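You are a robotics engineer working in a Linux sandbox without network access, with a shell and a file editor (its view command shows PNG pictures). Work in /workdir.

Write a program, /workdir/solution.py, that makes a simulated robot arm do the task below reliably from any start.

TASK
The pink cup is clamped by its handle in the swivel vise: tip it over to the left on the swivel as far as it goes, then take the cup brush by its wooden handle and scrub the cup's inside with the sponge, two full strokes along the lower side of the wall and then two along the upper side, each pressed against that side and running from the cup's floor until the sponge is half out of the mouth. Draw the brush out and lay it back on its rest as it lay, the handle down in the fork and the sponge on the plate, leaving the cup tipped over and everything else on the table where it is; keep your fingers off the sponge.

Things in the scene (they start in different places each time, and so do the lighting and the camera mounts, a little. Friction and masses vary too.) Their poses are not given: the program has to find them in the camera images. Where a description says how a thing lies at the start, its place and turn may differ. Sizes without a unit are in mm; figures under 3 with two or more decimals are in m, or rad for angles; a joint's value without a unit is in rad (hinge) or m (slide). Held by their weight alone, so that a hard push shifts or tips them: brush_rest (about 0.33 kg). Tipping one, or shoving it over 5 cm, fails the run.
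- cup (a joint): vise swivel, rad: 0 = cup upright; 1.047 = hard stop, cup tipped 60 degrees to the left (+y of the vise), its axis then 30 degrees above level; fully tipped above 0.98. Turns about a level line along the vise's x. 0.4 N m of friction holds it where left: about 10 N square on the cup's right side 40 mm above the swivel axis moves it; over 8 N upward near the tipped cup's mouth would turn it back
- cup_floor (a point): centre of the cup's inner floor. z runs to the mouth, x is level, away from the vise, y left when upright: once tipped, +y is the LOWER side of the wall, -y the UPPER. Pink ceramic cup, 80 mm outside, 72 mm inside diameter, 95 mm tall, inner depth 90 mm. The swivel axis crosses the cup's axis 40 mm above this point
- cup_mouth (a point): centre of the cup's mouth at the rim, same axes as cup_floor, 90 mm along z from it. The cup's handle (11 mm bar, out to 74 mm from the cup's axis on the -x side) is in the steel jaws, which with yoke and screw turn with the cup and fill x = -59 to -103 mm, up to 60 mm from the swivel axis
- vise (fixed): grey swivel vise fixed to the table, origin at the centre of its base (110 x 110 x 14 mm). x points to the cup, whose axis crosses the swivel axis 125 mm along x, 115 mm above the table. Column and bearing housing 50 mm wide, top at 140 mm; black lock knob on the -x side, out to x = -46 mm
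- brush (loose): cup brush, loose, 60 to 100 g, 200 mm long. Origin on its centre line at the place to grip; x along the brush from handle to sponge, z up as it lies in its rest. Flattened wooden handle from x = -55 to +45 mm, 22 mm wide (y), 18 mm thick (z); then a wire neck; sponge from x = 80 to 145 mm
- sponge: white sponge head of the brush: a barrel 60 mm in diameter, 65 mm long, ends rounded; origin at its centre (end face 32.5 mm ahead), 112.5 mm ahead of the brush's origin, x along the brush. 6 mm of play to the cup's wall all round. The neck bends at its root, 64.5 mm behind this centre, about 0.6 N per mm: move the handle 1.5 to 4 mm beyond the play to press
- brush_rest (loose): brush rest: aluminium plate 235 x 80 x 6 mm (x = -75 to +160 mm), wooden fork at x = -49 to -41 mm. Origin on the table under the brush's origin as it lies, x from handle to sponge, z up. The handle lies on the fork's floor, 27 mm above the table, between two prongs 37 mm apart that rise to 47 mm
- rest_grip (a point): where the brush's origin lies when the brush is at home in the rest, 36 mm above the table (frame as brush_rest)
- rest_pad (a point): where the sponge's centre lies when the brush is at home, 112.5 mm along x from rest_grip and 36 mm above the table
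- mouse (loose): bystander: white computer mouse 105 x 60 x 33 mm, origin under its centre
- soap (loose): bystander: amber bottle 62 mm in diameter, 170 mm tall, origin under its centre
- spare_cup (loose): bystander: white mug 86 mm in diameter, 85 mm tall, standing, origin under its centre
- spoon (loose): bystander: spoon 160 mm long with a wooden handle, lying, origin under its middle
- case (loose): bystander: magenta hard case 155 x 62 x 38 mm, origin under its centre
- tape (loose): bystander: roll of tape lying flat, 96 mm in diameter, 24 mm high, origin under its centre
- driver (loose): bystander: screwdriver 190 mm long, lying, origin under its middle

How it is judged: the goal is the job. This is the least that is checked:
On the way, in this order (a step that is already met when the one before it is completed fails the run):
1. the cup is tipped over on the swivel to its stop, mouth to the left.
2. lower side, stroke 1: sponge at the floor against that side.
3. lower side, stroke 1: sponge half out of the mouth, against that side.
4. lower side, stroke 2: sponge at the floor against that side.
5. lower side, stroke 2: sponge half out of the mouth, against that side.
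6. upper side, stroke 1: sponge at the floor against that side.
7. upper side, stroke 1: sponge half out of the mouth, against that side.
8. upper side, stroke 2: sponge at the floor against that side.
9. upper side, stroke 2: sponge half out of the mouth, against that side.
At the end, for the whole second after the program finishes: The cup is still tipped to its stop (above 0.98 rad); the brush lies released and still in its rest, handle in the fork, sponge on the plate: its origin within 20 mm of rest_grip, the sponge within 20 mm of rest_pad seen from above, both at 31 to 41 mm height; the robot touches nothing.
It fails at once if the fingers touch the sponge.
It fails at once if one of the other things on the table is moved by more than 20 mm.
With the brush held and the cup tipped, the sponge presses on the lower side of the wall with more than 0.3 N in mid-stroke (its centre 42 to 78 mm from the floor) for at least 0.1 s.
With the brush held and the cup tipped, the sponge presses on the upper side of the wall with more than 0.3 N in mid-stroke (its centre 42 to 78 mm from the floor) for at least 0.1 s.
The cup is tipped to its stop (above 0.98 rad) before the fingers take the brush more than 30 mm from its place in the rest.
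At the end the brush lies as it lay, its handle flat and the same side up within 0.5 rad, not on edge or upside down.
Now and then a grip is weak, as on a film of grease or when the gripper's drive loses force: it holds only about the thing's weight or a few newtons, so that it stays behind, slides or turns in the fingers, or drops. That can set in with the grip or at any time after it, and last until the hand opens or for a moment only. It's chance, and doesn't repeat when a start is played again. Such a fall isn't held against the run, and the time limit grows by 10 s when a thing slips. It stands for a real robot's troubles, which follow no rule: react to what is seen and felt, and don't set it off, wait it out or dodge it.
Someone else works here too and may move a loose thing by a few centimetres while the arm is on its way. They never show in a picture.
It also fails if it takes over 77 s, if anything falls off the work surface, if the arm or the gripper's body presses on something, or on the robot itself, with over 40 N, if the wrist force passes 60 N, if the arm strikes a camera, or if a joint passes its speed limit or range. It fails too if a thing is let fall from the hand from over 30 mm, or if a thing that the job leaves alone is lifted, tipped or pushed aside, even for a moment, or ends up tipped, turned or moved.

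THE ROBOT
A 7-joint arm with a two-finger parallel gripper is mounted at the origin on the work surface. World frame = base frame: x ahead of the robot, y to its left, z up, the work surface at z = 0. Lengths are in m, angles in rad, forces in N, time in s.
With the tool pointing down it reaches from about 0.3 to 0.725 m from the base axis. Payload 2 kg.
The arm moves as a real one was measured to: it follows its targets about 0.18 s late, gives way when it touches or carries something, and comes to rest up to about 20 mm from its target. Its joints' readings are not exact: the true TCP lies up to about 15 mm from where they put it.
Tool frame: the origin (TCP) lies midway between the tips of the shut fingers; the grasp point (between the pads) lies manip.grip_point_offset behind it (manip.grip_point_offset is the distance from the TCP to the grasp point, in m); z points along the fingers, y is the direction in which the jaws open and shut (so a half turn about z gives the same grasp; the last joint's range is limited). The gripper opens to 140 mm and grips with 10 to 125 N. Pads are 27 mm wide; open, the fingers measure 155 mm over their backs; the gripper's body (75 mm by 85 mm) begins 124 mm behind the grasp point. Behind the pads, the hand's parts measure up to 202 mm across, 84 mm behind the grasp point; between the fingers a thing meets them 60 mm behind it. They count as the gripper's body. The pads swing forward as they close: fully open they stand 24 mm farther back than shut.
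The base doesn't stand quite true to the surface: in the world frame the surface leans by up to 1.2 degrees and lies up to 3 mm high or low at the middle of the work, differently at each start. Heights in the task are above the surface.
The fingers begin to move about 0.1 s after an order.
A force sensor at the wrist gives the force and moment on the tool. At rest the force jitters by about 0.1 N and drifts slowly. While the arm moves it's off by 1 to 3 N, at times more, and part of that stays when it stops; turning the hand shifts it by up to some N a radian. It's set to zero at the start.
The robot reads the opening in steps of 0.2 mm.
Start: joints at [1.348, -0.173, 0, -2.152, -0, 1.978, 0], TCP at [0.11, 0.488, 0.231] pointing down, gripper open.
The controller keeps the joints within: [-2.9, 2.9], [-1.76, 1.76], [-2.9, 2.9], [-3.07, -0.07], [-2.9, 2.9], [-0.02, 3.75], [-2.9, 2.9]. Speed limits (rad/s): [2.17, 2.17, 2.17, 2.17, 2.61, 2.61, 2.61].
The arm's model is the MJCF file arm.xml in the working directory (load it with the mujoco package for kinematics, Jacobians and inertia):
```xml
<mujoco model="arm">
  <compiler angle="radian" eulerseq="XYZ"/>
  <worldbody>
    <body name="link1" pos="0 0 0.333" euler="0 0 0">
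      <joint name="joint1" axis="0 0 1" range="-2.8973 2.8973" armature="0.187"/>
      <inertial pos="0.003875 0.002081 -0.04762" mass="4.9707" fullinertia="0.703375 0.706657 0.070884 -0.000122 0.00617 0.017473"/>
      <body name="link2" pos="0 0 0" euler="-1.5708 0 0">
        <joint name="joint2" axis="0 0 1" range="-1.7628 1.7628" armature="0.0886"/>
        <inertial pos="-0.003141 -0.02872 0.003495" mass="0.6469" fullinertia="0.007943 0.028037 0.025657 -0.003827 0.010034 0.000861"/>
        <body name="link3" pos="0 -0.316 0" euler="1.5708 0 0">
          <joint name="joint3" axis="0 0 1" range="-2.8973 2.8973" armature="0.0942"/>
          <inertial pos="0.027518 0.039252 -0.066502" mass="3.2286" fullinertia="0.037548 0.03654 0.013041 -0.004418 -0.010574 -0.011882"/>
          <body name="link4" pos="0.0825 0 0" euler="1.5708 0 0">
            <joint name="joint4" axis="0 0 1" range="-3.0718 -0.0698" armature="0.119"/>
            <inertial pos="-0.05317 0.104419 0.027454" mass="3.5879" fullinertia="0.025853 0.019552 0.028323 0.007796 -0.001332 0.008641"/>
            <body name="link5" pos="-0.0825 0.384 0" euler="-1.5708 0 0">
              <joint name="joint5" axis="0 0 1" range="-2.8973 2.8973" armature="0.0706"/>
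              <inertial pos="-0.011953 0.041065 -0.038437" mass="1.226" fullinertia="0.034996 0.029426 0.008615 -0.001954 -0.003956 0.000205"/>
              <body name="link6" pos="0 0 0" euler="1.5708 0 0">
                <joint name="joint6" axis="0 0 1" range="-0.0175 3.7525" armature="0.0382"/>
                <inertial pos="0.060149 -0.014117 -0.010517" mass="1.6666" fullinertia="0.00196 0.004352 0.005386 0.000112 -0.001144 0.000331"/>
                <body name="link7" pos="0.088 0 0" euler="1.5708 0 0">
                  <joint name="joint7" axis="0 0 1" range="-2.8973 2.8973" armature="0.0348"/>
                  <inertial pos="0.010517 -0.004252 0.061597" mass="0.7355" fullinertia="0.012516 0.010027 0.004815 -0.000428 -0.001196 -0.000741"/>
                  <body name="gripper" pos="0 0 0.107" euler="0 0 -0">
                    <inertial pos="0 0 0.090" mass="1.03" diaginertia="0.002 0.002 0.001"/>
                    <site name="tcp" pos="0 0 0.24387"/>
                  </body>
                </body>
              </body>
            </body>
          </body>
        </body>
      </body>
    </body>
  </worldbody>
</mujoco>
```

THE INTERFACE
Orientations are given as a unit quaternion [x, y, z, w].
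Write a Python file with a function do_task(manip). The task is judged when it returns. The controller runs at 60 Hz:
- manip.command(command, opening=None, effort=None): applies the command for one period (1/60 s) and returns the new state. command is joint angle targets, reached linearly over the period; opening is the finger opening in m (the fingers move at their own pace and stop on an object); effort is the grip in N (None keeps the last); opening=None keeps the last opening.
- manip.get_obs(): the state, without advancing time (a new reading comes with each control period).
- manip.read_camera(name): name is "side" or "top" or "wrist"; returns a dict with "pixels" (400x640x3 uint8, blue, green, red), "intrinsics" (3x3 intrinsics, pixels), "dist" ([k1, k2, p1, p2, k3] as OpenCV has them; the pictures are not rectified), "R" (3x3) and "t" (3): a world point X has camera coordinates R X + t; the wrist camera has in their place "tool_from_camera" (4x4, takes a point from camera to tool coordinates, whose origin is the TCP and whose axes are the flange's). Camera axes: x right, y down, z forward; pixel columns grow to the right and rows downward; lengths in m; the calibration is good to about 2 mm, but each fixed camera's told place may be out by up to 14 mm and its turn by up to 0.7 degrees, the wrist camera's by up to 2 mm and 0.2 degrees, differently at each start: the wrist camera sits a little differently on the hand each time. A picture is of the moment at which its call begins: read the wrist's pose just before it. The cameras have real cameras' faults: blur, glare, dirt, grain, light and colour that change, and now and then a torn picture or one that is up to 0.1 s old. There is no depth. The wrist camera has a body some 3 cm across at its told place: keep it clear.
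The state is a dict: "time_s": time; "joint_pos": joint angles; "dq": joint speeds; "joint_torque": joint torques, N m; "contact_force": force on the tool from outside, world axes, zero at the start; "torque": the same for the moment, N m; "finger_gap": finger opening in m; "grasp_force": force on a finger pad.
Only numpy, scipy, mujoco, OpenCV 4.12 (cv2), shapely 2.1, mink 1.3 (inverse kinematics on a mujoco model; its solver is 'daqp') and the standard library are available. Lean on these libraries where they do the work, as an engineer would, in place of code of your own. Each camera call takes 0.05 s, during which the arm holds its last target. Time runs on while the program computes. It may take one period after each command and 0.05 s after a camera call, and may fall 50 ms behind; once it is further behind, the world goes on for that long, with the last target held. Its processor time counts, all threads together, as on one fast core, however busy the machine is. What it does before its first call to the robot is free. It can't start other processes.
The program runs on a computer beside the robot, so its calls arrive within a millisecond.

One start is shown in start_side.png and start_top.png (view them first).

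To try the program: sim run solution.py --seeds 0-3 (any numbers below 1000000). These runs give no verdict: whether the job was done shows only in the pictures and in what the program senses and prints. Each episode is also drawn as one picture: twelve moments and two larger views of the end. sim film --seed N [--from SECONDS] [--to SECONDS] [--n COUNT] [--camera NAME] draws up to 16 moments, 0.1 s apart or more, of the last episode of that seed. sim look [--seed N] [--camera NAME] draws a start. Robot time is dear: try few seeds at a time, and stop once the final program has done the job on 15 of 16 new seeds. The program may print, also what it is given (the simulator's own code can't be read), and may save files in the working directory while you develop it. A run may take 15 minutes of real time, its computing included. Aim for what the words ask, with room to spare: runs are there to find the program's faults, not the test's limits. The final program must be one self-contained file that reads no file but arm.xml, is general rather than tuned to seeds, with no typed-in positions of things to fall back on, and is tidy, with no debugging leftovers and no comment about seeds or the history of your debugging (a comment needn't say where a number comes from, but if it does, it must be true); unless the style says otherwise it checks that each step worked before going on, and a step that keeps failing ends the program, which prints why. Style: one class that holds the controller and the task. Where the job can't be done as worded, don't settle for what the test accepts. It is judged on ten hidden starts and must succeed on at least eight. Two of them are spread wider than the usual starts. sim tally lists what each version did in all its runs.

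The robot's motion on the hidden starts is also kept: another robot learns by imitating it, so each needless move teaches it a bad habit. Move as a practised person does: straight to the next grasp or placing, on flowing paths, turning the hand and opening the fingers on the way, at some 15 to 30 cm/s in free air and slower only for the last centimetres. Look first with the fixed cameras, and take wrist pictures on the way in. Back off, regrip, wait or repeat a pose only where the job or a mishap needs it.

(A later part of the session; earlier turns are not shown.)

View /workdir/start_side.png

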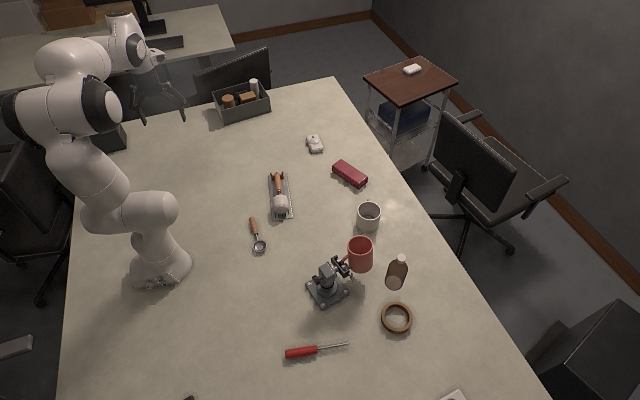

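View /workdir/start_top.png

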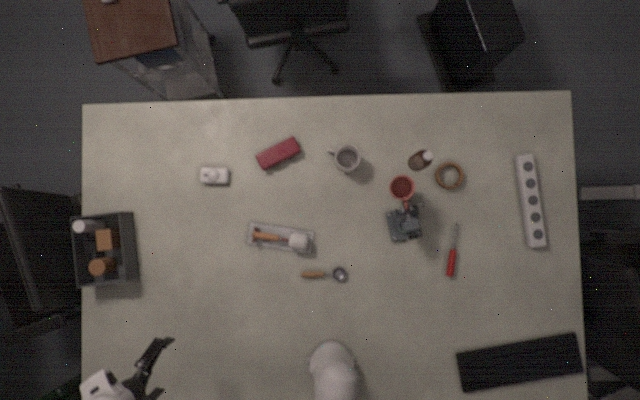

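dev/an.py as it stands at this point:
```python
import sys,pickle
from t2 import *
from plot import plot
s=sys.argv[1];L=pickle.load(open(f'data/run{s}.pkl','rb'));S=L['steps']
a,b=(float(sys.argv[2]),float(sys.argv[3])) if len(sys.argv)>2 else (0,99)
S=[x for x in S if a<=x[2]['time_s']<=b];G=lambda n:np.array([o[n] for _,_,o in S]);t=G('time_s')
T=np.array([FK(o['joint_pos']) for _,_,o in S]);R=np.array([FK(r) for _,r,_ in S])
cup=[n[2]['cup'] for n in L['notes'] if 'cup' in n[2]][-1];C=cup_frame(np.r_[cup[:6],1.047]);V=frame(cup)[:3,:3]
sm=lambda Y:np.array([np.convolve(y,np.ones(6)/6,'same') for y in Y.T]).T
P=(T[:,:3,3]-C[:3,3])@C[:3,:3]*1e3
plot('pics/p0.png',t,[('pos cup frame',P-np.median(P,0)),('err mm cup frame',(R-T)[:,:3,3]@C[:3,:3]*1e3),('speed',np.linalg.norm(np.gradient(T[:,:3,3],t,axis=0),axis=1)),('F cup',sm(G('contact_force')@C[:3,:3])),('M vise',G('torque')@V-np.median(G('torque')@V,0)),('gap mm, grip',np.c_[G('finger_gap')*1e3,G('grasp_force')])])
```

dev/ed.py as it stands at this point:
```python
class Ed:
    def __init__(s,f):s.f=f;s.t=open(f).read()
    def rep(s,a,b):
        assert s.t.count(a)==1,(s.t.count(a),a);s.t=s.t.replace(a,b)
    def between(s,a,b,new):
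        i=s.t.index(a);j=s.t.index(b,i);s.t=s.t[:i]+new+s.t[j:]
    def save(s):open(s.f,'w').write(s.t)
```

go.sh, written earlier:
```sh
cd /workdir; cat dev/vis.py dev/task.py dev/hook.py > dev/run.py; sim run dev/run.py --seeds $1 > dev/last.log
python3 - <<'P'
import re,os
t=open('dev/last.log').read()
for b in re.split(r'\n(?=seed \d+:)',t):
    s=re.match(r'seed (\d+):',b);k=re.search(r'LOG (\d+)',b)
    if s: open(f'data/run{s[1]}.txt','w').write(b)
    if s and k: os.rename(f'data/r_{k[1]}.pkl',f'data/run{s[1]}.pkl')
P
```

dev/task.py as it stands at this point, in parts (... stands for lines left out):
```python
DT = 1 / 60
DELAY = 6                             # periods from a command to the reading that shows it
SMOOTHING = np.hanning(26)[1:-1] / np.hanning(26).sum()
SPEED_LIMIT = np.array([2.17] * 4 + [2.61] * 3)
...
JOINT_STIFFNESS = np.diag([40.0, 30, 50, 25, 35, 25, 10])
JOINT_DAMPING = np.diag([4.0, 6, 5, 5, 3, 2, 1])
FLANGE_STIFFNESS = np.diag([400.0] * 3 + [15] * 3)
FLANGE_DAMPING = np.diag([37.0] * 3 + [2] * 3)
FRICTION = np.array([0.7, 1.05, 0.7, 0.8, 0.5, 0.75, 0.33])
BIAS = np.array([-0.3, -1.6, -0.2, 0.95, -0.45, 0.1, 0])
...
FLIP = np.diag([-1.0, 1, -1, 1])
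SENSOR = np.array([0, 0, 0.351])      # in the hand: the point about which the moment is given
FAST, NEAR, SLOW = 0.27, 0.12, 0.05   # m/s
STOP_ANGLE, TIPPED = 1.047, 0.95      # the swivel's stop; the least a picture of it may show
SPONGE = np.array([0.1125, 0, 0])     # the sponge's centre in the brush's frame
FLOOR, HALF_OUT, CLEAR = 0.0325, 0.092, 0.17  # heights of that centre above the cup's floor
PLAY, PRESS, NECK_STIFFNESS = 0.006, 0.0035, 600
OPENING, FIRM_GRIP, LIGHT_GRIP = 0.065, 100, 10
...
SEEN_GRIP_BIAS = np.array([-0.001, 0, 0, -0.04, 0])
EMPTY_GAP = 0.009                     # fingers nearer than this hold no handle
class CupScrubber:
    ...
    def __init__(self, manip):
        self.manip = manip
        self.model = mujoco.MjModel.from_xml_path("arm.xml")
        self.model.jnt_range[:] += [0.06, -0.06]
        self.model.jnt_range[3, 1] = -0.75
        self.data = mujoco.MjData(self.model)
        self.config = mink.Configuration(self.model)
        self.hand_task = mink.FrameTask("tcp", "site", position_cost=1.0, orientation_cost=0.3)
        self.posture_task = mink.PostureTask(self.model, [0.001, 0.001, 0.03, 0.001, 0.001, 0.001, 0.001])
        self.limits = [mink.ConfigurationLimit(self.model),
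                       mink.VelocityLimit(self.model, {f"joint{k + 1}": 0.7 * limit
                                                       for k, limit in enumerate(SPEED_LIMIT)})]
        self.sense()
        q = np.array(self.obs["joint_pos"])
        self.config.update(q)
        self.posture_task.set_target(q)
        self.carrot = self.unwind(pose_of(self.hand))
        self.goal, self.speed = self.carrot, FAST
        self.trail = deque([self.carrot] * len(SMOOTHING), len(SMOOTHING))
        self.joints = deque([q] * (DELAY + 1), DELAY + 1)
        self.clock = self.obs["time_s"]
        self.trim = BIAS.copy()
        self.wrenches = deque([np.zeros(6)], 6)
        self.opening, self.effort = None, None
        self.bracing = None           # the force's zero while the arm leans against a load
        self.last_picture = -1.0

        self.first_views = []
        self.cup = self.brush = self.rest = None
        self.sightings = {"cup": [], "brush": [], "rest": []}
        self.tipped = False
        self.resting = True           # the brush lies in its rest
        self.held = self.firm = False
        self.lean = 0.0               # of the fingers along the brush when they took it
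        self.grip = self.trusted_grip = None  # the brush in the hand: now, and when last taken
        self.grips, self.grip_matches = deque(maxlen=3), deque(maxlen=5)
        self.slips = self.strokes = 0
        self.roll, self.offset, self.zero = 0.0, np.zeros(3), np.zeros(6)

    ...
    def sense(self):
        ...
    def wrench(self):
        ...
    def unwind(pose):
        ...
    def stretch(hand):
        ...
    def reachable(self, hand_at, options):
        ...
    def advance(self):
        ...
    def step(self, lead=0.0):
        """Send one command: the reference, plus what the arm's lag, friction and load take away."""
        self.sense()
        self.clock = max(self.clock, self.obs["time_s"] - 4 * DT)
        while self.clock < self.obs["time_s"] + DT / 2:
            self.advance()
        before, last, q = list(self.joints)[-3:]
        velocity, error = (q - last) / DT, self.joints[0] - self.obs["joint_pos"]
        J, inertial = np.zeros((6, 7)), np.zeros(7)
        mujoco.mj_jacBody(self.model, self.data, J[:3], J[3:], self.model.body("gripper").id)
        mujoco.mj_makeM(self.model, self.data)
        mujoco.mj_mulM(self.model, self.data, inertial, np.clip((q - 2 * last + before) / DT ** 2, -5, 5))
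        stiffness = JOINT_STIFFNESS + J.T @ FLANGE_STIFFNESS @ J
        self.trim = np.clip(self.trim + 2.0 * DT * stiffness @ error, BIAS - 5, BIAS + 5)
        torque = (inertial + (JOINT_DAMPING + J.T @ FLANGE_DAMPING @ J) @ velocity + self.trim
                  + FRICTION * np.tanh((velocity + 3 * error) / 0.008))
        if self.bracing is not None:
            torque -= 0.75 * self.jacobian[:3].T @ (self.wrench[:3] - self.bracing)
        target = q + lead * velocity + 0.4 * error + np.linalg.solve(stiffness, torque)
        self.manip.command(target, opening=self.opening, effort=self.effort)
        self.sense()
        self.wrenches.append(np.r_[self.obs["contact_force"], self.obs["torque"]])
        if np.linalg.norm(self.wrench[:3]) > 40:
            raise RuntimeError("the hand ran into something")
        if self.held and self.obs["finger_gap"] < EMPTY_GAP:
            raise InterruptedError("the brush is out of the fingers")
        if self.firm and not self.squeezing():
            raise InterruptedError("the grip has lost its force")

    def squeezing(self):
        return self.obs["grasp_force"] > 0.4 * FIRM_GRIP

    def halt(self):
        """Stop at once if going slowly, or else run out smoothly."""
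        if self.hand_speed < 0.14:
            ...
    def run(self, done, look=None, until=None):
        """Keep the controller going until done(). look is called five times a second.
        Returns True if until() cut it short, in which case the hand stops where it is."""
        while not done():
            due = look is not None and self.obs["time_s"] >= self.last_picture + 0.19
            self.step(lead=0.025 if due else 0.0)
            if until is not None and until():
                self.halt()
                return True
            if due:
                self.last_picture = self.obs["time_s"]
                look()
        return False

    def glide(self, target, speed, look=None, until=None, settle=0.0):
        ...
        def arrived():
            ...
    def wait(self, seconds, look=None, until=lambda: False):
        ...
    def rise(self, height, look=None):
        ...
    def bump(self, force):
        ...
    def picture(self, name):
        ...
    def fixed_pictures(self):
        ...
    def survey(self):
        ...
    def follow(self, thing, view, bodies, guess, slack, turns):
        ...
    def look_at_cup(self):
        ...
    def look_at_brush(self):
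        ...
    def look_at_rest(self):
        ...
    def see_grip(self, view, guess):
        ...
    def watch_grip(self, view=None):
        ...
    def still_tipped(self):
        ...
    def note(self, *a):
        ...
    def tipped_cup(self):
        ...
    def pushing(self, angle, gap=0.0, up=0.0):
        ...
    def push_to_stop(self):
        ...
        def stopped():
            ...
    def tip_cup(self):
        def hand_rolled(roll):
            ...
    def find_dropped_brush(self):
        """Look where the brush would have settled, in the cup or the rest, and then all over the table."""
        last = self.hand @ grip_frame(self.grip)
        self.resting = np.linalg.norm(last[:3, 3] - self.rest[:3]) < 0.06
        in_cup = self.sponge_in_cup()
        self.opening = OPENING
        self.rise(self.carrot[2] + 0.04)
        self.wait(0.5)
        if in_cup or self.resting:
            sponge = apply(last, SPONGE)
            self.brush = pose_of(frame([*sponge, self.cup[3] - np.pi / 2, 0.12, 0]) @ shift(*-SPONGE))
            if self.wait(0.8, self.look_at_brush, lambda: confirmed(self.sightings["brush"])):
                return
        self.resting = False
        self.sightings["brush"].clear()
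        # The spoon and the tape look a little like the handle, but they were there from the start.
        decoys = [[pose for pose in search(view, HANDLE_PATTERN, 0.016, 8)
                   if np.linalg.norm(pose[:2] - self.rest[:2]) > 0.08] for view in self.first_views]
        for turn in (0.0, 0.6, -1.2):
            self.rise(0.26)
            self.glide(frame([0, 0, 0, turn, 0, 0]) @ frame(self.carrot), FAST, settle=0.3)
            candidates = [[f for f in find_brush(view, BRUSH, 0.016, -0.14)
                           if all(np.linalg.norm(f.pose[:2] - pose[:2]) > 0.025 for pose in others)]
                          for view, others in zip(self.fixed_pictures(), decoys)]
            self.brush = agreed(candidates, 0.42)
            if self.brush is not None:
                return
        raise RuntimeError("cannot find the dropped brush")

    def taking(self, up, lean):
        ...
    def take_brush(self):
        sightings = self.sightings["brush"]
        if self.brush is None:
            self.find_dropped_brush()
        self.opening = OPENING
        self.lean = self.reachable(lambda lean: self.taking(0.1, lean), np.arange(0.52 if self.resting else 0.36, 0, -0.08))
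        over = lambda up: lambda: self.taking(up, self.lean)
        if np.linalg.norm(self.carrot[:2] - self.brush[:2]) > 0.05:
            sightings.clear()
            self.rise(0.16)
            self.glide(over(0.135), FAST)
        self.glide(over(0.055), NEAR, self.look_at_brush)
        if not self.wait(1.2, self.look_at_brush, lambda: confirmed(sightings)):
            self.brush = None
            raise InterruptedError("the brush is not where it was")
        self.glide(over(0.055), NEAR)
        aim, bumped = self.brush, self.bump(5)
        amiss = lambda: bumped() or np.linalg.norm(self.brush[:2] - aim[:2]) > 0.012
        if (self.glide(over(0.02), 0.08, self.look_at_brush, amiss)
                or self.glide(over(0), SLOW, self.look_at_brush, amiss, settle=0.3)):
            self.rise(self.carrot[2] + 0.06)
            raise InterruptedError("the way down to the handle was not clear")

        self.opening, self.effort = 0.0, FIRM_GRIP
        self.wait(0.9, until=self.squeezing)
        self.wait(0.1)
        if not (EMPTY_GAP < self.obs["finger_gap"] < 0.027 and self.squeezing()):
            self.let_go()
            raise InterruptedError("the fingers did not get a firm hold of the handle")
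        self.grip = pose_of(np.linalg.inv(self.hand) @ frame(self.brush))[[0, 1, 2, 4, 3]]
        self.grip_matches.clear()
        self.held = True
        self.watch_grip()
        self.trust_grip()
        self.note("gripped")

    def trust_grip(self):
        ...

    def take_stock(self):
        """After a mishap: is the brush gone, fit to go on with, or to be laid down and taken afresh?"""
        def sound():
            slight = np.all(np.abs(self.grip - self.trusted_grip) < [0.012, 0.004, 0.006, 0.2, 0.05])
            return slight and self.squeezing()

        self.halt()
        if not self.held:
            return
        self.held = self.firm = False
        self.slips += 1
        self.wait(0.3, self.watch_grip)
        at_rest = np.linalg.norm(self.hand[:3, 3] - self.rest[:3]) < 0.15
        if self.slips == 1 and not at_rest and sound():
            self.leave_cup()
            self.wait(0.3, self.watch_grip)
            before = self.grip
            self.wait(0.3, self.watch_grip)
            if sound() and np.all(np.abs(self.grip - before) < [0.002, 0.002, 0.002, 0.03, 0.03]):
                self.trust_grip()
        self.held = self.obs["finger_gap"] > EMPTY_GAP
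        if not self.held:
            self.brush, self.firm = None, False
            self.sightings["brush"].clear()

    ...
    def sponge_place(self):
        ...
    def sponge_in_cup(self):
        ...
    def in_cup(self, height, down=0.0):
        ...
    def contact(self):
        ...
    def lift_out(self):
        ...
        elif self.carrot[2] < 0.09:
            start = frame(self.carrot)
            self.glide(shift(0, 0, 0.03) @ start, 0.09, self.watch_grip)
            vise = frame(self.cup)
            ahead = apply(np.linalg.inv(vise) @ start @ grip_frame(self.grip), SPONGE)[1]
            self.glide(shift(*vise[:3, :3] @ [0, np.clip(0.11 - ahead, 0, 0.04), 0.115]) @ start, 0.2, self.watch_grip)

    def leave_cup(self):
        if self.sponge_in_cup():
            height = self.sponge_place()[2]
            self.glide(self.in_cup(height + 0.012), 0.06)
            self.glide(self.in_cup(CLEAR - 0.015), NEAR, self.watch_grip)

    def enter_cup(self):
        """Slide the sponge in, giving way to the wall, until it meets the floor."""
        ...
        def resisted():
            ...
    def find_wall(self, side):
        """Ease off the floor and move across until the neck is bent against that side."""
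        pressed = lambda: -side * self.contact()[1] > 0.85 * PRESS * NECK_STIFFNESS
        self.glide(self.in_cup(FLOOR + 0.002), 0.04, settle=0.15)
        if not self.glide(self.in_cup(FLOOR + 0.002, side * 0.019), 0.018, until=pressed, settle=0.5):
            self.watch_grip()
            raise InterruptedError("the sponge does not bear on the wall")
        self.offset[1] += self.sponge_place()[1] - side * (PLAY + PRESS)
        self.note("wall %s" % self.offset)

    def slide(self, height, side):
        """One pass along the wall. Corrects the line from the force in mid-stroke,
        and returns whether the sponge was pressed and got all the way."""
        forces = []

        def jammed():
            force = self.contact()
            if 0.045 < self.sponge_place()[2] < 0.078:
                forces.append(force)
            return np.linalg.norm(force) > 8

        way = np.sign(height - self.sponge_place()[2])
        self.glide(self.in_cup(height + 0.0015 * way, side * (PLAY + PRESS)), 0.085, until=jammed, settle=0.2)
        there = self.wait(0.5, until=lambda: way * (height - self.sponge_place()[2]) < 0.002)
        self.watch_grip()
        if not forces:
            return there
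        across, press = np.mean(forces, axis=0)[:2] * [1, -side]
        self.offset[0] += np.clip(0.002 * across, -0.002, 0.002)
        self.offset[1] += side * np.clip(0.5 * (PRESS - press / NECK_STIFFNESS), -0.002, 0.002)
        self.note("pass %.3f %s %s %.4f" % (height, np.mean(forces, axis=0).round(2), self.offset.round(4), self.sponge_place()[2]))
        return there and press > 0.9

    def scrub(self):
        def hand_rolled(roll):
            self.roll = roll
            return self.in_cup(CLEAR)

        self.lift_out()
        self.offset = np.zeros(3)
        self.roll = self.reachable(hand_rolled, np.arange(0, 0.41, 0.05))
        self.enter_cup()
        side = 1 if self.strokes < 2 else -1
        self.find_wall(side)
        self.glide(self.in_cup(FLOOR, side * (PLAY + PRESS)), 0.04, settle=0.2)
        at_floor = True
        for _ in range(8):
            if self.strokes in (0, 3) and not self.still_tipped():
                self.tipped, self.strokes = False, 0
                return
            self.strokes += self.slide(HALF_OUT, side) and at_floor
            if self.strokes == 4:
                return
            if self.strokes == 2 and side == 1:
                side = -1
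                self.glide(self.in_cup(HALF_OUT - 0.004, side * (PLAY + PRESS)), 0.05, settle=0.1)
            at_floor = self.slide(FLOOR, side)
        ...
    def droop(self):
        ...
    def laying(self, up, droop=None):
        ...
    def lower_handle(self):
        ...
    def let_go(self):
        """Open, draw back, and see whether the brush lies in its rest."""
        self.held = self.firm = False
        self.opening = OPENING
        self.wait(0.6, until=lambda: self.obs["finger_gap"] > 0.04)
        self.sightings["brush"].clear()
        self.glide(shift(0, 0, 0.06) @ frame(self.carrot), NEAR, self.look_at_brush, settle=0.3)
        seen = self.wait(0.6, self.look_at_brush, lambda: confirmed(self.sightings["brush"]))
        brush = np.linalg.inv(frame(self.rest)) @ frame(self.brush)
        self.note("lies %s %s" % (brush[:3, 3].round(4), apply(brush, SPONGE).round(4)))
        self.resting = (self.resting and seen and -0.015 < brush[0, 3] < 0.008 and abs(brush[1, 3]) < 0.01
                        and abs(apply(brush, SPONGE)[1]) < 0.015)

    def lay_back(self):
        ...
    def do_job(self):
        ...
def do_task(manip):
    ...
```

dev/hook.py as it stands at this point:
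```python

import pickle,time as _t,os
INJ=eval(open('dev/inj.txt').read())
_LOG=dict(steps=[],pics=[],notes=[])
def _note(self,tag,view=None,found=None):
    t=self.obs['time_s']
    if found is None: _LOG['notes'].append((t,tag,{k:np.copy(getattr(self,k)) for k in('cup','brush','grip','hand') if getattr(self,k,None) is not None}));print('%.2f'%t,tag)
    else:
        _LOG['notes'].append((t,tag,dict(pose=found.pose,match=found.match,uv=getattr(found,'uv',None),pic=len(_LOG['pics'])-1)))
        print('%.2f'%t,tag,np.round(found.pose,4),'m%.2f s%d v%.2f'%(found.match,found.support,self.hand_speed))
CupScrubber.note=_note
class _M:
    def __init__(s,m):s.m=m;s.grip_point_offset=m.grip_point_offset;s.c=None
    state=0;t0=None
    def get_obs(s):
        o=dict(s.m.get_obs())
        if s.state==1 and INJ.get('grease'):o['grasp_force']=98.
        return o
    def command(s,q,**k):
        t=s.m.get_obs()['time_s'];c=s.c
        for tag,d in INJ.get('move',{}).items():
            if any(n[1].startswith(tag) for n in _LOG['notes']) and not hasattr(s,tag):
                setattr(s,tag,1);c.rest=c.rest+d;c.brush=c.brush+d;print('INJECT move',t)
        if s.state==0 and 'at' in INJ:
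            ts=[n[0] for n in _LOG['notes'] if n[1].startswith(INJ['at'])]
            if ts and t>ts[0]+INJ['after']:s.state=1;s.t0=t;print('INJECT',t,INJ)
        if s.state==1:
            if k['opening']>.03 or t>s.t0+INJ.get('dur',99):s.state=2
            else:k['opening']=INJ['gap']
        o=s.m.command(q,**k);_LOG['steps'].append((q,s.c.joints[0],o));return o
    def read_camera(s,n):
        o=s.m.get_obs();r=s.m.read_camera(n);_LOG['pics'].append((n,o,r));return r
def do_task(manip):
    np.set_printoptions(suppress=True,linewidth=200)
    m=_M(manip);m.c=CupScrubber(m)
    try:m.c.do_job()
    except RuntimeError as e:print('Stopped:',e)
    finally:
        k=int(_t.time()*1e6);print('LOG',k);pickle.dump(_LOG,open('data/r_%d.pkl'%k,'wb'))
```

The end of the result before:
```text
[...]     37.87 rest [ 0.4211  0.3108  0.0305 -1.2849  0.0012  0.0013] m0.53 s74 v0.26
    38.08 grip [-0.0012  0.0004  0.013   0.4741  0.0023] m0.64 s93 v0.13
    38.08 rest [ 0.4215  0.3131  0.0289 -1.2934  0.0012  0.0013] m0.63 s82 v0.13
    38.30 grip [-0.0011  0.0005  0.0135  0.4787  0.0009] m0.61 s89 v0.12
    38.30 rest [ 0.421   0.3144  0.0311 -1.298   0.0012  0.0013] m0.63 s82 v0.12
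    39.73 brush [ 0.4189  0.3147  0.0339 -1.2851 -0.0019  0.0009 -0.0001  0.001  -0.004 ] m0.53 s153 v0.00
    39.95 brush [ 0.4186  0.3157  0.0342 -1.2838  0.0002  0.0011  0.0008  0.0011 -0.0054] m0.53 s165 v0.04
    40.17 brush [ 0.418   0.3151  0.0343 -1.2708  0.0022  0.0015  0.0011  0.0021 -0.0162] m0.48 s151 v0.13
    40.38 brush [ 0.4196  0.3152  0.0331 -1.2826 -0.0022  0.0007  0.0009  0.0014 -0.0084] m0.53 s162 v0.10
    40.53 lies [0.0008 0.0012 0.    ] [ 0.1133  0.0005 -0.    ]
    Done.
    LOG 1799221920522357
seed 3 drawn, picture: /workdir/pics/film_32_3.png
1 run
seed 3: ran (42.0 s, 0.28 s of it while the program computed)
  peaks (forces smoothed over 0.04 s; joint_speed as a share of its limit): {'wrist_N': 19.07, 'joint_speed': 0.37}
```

```bash
cd /workdir; python3 dev/an.py 3 11.5 21
```

View /workdir/pics/p0.png

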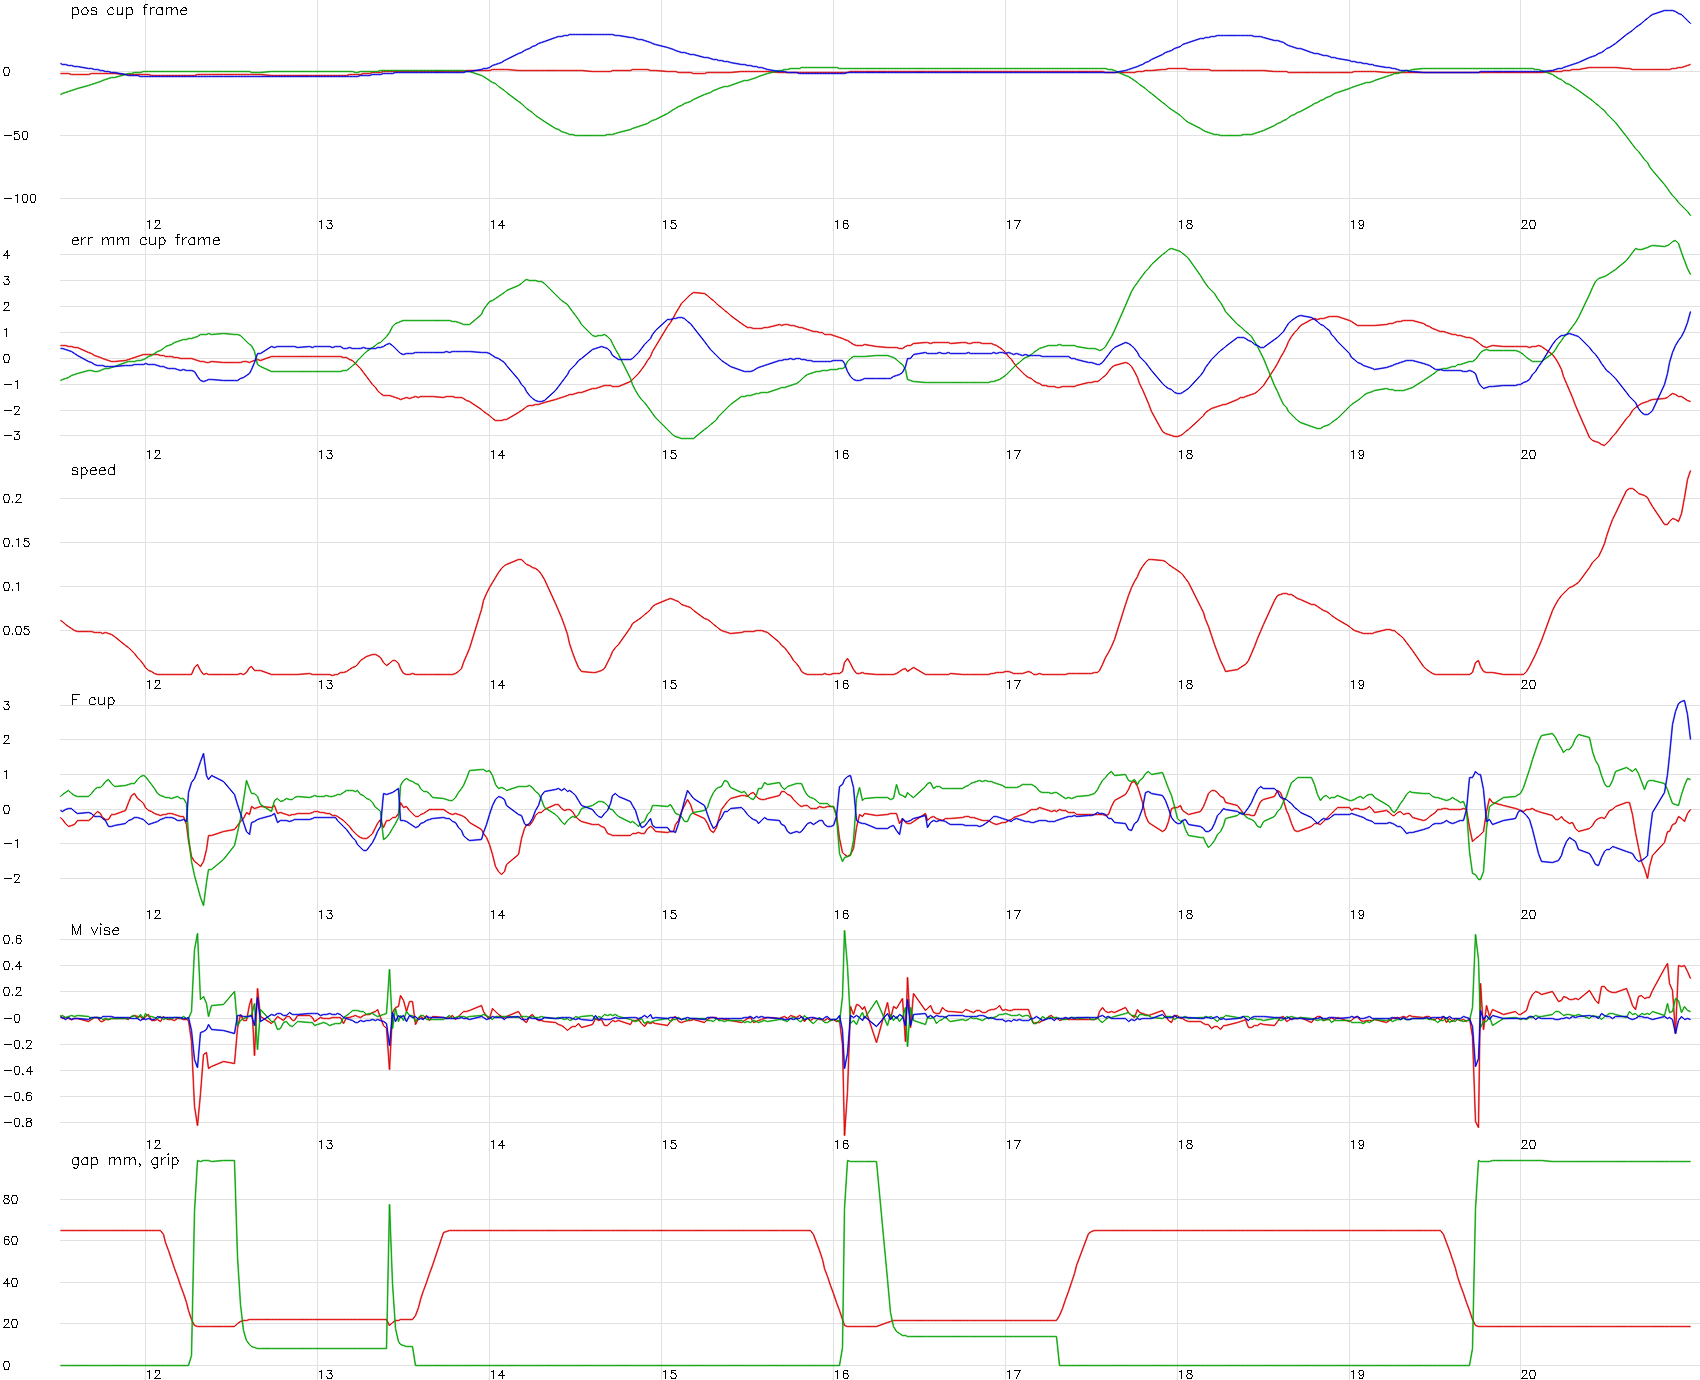

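```bash
cd /workdir; PYTHONPATH=dev python3 - <<'E'
from ed import Ed
t=Ed('dev/task.py')
t.rep('''        self.last_picture = -1.0
''','''        self.pressing = 0             # the side of the wall that the sponge is to press: 1 lower, -1 upper
        self.load = np.zeros(6)
        self.last_picture = -1.0
''')
t.rep('''        if self.bracing is not None:
''','''        self.load += 0.12 * (self.wall_load() - self.load)
        torque += self.jacobian.T @ self.load
        if self.bracing is not None:
''')
t.rep('''    def squeezing(self):''','''    def wall_load(self):
        """The wrench at the TCP that bends the neck against the wall."""
        if not self.pressing:
            return np.zeros(6)
        force = self.pressing * PRESS * NECK_STIFFNESS * self.tipped_cup()[:3, 1]
        return np.r_[force, np.cross(self.hand[:3, :3] @ apply(grip_frame(self.grip), SPONGE), force)]

    def squeezing(self):''')
t.rep('''        if not self.glide(self.in_cup(FLOOR + 0.002, side * 0.019), 0.018, until=pressed, settle=0.5):''','''        self.pressing = side
        if not self.glide(self.in_cup(FLOOR + 0.002, side * 0.019), 0.018, until=pressed, settle=0.5):''')
t.rep('''                side = -1
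                self.glide(self.in_cup(HALF_OUT - 0.004, side * (PLAY + PRESS)), 0.05, settle=0.1)''','''                self.pressing = 0
                self.glide(self.in_cup(HALF_OUT - 0.004, -PLAY - PRESS), 0.05, settle=0.1)
                self.pressing = side = -1''')
t.rep('''    def leave_cup(self):
''','''    def leave_cup(self):
        self.pressing = 0
''')
t.rep('''        self.halt()
        if not self.held:
            return''','''        self.halt()
        self.pressing = 0
        if not self.held:
            return''')
t.between('''        self.glide(over(0.055), NEAR, self.look_at_brush)''','''        aim, bumped''','''        in_place = self.resting and np.linalg.norm(self.carrot[:3] - over(0)()[:3, 3]) < 0.015
        if not in_place:
            self.rise(over(0.045)()[2, 3], self.look_at_brush)
            self.glide(over(0.055), NEAR, self.look_at_brush)
            if not self.wait(1.2, self.look_at_brush, lambda: confirmed(sightings)):
                self.brush = None
                raise InterruptedError("the brush is not where it was")
            self.glide(over(0.055), NEAR)
''')
t.rep('''        if (self.glide(over(0.02), 0.08, self.look_at_brush, amiss)
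''','''        if (not in_place and self.glide(over(0.02), 0.08, self.look_at_brush, amiss)
''')
t.rep('''        """Open, draw back, and see whether the brush lies in its rest."""''','''        """Open, and see whether the brush lies in its rest. Draw back unless it is to be taken again."""''')
t.rep('''        self.glide(shift(0, 0, 0.06) @ frame(self.carrot), NEAR, self.look_at_brush, settle=0.3)
        seen = self.wait(0.6,''','''        if self.strokes == 4 or not self.tipped:
            self.glide(shift(0, 0, 0.07) @ frame(self.carrot), 0.15, self.look_at_brush, settle=0.4)
        seen = self.wait(0.8,''')
t.rep('''        last = self.hand @ grip_frame(self.grip)
''','''        last = self.hand @ grip_frame(self.grip)
        self.sightings["brush"].clear()
''')
t.rep('''            self.brush, self.firm = None, False
            self.sightings["brush"].clear()
''','''            self.brush, self.firm = None, False
''')
t.rep('''        self.grip = self.trusted_grip = None  # the brush in the hand: now, and when last taken
''','''        self.grip = self.trusted_grip = np.zeros(5)  # the brush in the hand: now, and when last taken
''')
t.rep("return there and press > 0.9","return there and press > 0.7")
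t.save()
h=Ed('dev/hook.py');h.rep("t>ts[0]+INJ['after']","c.firm and t>ts[-1]+INJ['after']");h.save()
E
echo "dict(at='gripped',after=1.2,gap=.0216,f=1.5,grease=1)" > dev/inj.txt; bash dev/go.sh 8; sed -n '/gripped/,$p' dev/last.log | cut -c1-130 | head -130; head -2 dev/last.log; python3 dev/an.py 8 11 50
```

```text
    11.27 gripped
    11.33 grip [-0.0004  0.0006  0.0145  0.4711 -0.    ] m0.65 s96 v0.00
    11.55 grip [-0.0004  0.0006  0.0145  0.4793  0.0015] m0.66 s96 v0.04
    11.77 grip [-0.0004  0.0006  0.0145  0.4793  0.001 ] m0.60 s88 v0.10
    11.98 grip [-0.0005  0.0007  0.0145  0.4753  0.0012] m0.62 s92 v0.19
    12.20 grip [-0.0004  0.0008  0.0156  0.473  -0.001 ] m0.66 s97 v0.19
    12.42 grip [-0.0007  0.0007  0.016   0.465   0.0032] m0.68 s99 v0.25
    INJECT 12.4833 {'at': 'gripped', 'after': 1.2, 'gap': 0.0216, 'f': 1.5, 'grease': 1}
    12.63 grip [-0.0003  0.0006  0.0154  0.4765 -0.0005] m0.64 s104 v0.39
    12.85 grip [-0.0004  0.0006  0.0167  0.4756 -0.002 ] m0.63 s101 v0.21
    13.07 grip [-0.0003  0.0007  0.0169  0.4736 -0.002 ] m0.66 s107 v0.16
    13.28 grip [-0.0003  0.0007  0.017   0.4737 -0.0026] m0.65 s106 v0.07
    14.45 floor 0.0278 [ 0.         -0.00051139  0.        ]
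    14.45 grip [-0.0374  0.0014  0.0213  0.9894  0.0049] m0.22 s22 v0.03
    14.52 grip [-0.0382  0.0014  0.0206  0.7957 -0.0168] m0.20 s21 v0.01
    14.58 grip [-0.0382  0.0014  0.0205  0.7939 -0.0184] m0.21 s22 v0.00
    At 14.6 s the brush has slipped in the fingers.
    14.65 grip [-0.0387  0.0014  0.0206  0.7918 -0.018 ] m0.21 s22 v0.00
    14.87 grip [-0.0382  0.0014  0.0206  0.7965 -0.0176] m0.21 s22 v0.00
    15.40 grip [-0.0377  0.0011  0.0215  0.9868  0.0091] m0.21 s22 v0.01
    15.62 grip [-0.0361  0.0014  0.0207  1.0129 -0.0064] m0.14 s14 v0.04
    15.83 grip [-0.0136  0.0006  0.0211  1.7228  0.0007] m0.17 s13 v0.14
    16.05 grip [-0.0244 -0.0003  0.013   0.7985  0.0015] m0.06 s9 v0.13
    16.27 grip [ 0.0037  0.0013  0.017   0.4567 -0.0014] m0.06 s9 v0.10
    16.48 grip [-0.0046  0.0017  0.0171  0.4769  0.0008] m0.06 s8 v0.17
    16.70 grip [0.0014 0.002  0.0168 0.5301 0.0053] m0.08 s12 v0.21
    16.92 grip [ 0.028  -0.0001  0.021   1.0549  0.0099] m0.12 s19 v0.27
    17.13 grip [ 0.0047  0.0009  0.0161  0.5275 -0.0036] m0.10 s15 v0.28
    17.13 rest [ 0.5167  0.1587  0.0336 -1.9434  0.0037  0.0005] m0.26 s26 v0.28
    17.35 grip [ 0.0089  0.0026  0.009   0.9993 -0.0099] m0.14 s20 v0.15
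    17.35 rest [ 0.5177  0.1582  0.0327 -1.9431  0.0037  0.0005] m0.61 s74 v0.15
    17.57 grip [ 0.0146  0.0025  0.0091  0.7473 -0.004 ] m0.16 s25 v0.15
    17.57 rest [ 0.5178  0.1583  0.0304 -1.9491  0.0037  0.0005] m0.61 s83 v0.15
    17.78 grip [-0.003   0.0011  0.0178  0.3964  0.0049] m0.11 s18 v0.13
    17.78 rest [ 0.5176  0.1595  0.0307 -1.9476  0.0037  0.0005] m0.65 s87 v0.13
    18.00 grip [-0.0026 -0.0011  0.0178  0.4951  0.0185] m0.12 s21 v0.10
    18.00 rest [ 0.5176  0.1617  0.034  -1.9466  0.0037  0.0005] m0.65 s87 v0.10
    18.22 grip [ 0.0018 -0.0001  0.0164  0.5147 -0.0035] m0.10 s19 v0.12
    18.22 rest [ 0.5177  0.1623  0.0305 -1.9506  0.0037  0.0005] m0.69 s95 v0.12
    18.43 grip [0.002  0.0029 0.0089 1.0074 0.0129] m0.17 s26 v0.12
    18.43 rest [ 0.5174  0.1626  0.03   -1.953   0.0037  0.0005] m0.72 s90 v0.12
    19.73 brush [ 0.5163  0.1643  0.0312 -1.953  -0.0007 -0.      0.005   0.003   0.0337] m0.21 s99 v0.00
    19.95 brush [ 0.5155  0.1645  0.0322 -1.9459  0.0041  0.0032  0.0047  0.0028  0.0355] m0.21 s108 v0.00
    20.17 brush [ 0.5155  0.1645  0.0324 -1.946   0.0043  0.0033  0.0048  0.0033  0.031 ] m0.21 s109 v0.00
    20.38 brush [ 0.5155  0.1645  0.0325 -1.9461  0.0049  0.0034  0.0047  0.0034  0.0301] m0.21 s109 v0.00
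    20.52 lies [-0.0034  0.0001 -0.0005] [ 0.1091  0.0001 -0.0005]
    20.60 brush [ 0.5177  0.1617  0.0327 -1.9138  0.0049 -0.0004] m0.16 s29 v0.00
    20.82 brush [ 0.5188  0.1606  0.0337 -1.9225  0.0037 -0.0004] m0.16 s28 v0.12
    21.03 brush [ 0.5205  0.1614  0.0379 -1.9275  0.0027 -0.0004] m0.17 s29 v0.12
    21.25 brush [ 0.521   0.1597  0.0387 -1.941   0.003  -0.0004] m0.19 s31 v0.03
    21.47 brush [ 0.5206  0.1607  0.0388 -1.9341  0.0001 -0.0004] m0.17 s29 v0.02
    21.68 brush [ 0.5207  0.16    0.0388 -1.9363  0.0022 -0.0004] m0.18 s31 v0.00
    21.90 brush [ 0.5218  0.161   0.0386 -1.9423  0.0007 -0.0004] m0.17 s29 v0.00
    22.12 brush [ 0.5209  0.1603  0.0389 -1.9378  0.003  -0.0004] m0.18 s30 v0.00
    At 22.2 s the brush is not where it was.
    22.90 brush [ 0.5184  0.1646  0.0269 -1.9548  0.0022  0.0015  0.0076  0.002   0.0216] m0.17 s111 v0.01
    23.12 brush [ 0.5184  0.1644  0.0267 -1.9542  0.0005  0.0017  0.0075  0.0013  0.0271] m0.17 s111 v0.00
    23.33 brush [ 0.5183  0.1644  0.0267 -1.9543  0.0002  0.0018  0.0074  0.0012  0.028 ] m0.17 s112 v0.00
    23.55 brush [ 0.5183  0.1643  0.0268 -1.954   0.0006  0.0022  0.0074  0.0014  0.0269] m0.17 s112 v0.00
    25.68 brush [ 0.469   0.0205  0.0186 -1.402  -0.1416  0.    ] m0.49 s57 v0.23
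    25.90 brush [ 0.4678  0.0255  0.024  -1.4031 -0.1377  0.    ] m0.49 s64 v0.17
    26.12 brush [ 0.4667  0.0266  0.0241 -1.398  -0.1397  0.    ] m0.62 s87 v0.12
    26.33 brush [ 0.4663  0.0269  0.0239 -1.3965 -0.1388  0.    ] m0.60 s91 v0.12
    26.55 brush [ 0.4659  0.0272  0.0235 -1.3959 -0.1328  0.    ] m0.61 s100 v0.10
    26.77 brush [ 0.4656  0.0273  0.0229 -1.3972 -0.1265  0.    ] m0.64 s110 v0.08
    26.98 brush [ 0.4653  0.0276  0.0233 -1.396  -0.1223  0.    ] m0.61 s103 v0.07
    27.20 brush [ 0.4651  0.0276  0.0229 -1.3975 -0.1197  0.    ] m0.59 s101 v0.05
    27.42 brush [ 0.4647  0.0278  0.0237 -1.396  -0.1177  0.    ] m0.59 s102 v0.03
    27.90 grip [-0.      0.0005  0.0056  0.364  -0.0037] m0.53 s73 v0.00
    27.90 gripped
    27.97 grip [-0.      0.0005  0.0053  0.3646 -0.0039] m0.53 s72 v0.00
    28.18 grip [-0.0002  0.0005  0.0035  0.3633 -0.0049] m0.52 s71 v0.04
    28.40 grip [-0.0004  0.0003  0.0027  0.3545 -0.0031] m0.57 s78 v0.09
    28.62 grip [-0.0006  0.0003  0.0019  0.3497 -0.0035] m0.64 s87 v0.19
    28.83 grip [-0.0007  0.0003  0.0017  0.3488 -0.0043] m0.65 s90 v0.19
    29.05 grip [-0.0007  0.0003  0.0017  0.3501 -0.0048] m0.68 s93 v0.13
    29.27 grip [-0.0006  0.0004  0.0019  0.3491 -0.0045] m0.69 s95 v0.15
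    29.48 grip [-0.0008  0.0004  0.0018  0.3493 -0.0041] m0.73 s100 v0.14
    29.70 grip [-0.0007  0.0003  0.0019  0.348  -0.0035] m0.74 s101 v0.09
    29.92 grip [-0.0008  0.0003  0.0019  0.347  -0.0033] m0.73 s99 v0.08
    31.90 floor 0.0012 [0.         0.00006574 0.        ]
    31.90 grip [-0.0006  0.0003  0.0016  0.3998 -0.0071] m0.80 s50 v0.01
    33.10 wall [0.         0.00016125 0.00124404]
    33.40 tip [ 0.5001 -0.2167  0.1225  0.1488 -0.0006 -0.0096  1.053 ] m0.51 s84 v0.01
    34.38 grip [-0.0009  0.0003  0.0019  0.3174 -0.0035] m0.71 s89 v0.04
    34.38 pass 0.092 [-0.03 -1.36 -0.97] [-0.0001  0.0008  0.0012] 0.0904
    35.40 grip [-0.0007  0.0003  0.0014  0.3905 -0.0073] m0.80 s52 v0.04
    35.40 pass 0.033 [-0.07 -1.53  0.75] [-0.0002  0.0013  0.0012] 0.0342
    36.40 grip [-0.0008  0.0004  0.002   0.3092 -0.0021] m0.71 s89 v0.04
    36.40 pass 0.092 [-0.04 -1.36 -1.54] [-0.0003  0.0019  0.0012] 0.0905
    37.87 grip [-0.0006  0.0003  0.0015  0.4    -0.0071] m0.80 s51 v0.03
    37.87 pass 0.033 [-0.03  2.31  0.89] [-0.0003  0.002   0.0012] 0.0344
    38.88 grip [-0.0008  0.0003  0.0014  0.384  -0.0045] m0.76 s93 v0.04
    38.88 pass 0.092 [-0.01  3.03 -1.64] [-0.0004  0.0028  0.0012] 0.0904
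    39.88 grip [-0.0007  0.0004  0.0015  0.4009 -0.0069] m0.80 s52 v0.04
    39.88 pass 0.033 [0.   3.19 0.83] [-0.0004  0.0037  0.0012] 0.0344
    39.93 tip [ 0.5002 -0.2165  0.1212  0.1447 -0.0006 -0.0096  1.0434] m0.56 s87 v0.01
    40.93 grip [-0.0008  0.0003  0.0014  0.3753 -0.0041] m0.76 s93 v0.04
    40.93 pass 0.092 [-0.05  2.98 -1.74] [-0.0005  0.0045  0.0012] 0.0906
    41.18 grip [-0.0008  0.0003  0.0016  0.3667 -0.0034] m0.74 s93 v0.03
    41.40 grip [-0.0009  0.0003  0.0017  0.3445 -0.0034] m0.73 s95 v0.07
    41.62 grip [-0.0008  0.0004  0.0019  0.3467 -0.0039] m0.72 s99 v0.12
    41.83 grip [-0.0008  0.0003  0.0018  0.3483 -0.0032] m0.73 s100 v0.15
    42.05 grip [-0.0008  0.0003  0.0019  0.3482 -0.0031] m0.68 s93 v0.26
    42.27 grip [-0.0007  0.0003  0.0017  0.3511 -0.0032] m0.70 s96 v0.25
    42.48 grip [-0.0009  0.0004  0.0016  0.347  -0.0045] m0.73 s100 v0.28
    42.48 rest [ 0.5157  0.1566  0.0327 -1.9503  0.0037  0.0005] m0.38 s54 v0.28
    42.70 grip [-0.001   0.0004  0.0011  0.3413 -0.0038] m0.78 s107 v0.12
    42.70 rest [ 0.5176  0.1587  0.0287 -1.9599  0.0037  0.0005] m0.80 s94 v0.12
    42.92 grip [-0.001   0.0004  0.0013  0.3421 -0.0039] m0.74 s102 v0.14
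    42.92 rest [ 0.5177  0.1603  0.0303 -1.9623  0.0037  0.0005] m0.75 s91 v0.14
    44.33 brush [ 0.5175  0.1626  0.0381 -1.9558  0.0021 -0.0003  0.0003  0.0017  0.0054] m0.54 s162 v0.00
    44.55 brush [ 0.5164  0.1644  0.0367 -1.9417 -0.0047 -0.0004  0.0013  0.0035 -0.0082] m0.58 s179 v0.04
    44.77 brush [ 0.5164  0.1638  0.0361 -1.9417 -0.0049 -0.      0.0008  0.0036 -0.0081] m0.55 s176 v0.16
    44.98 brush [ 0.5171  0.1634  0.0354 -1.9429 -0.004   0.0003  0.001   0.0038 -0.0101] m0.56 s178 v0.12
    45.20 brush [ 0.5174  0.1633  0.0362 -1.9417 -0.002   0.      0.0009  0.0037 -0.0111] m0.61 s189 v0.01
    45.27 lies [0.0009 0.0036 0.    ] [ 0.1134  0.0025 -0.    ]
    Done.
    LOG 1799222044694990
seed 8 drawn, picture: /workdir/pics/film_33_8.png
1 run
seed 8: ran (46.78 s, 0.34 s of it while the program computed)
  peaks (forces smoothed over 0.04 s; joint_speed as a share of its limit): {'wrist_N': 23.81, 'joint_speed': 0.8}
```

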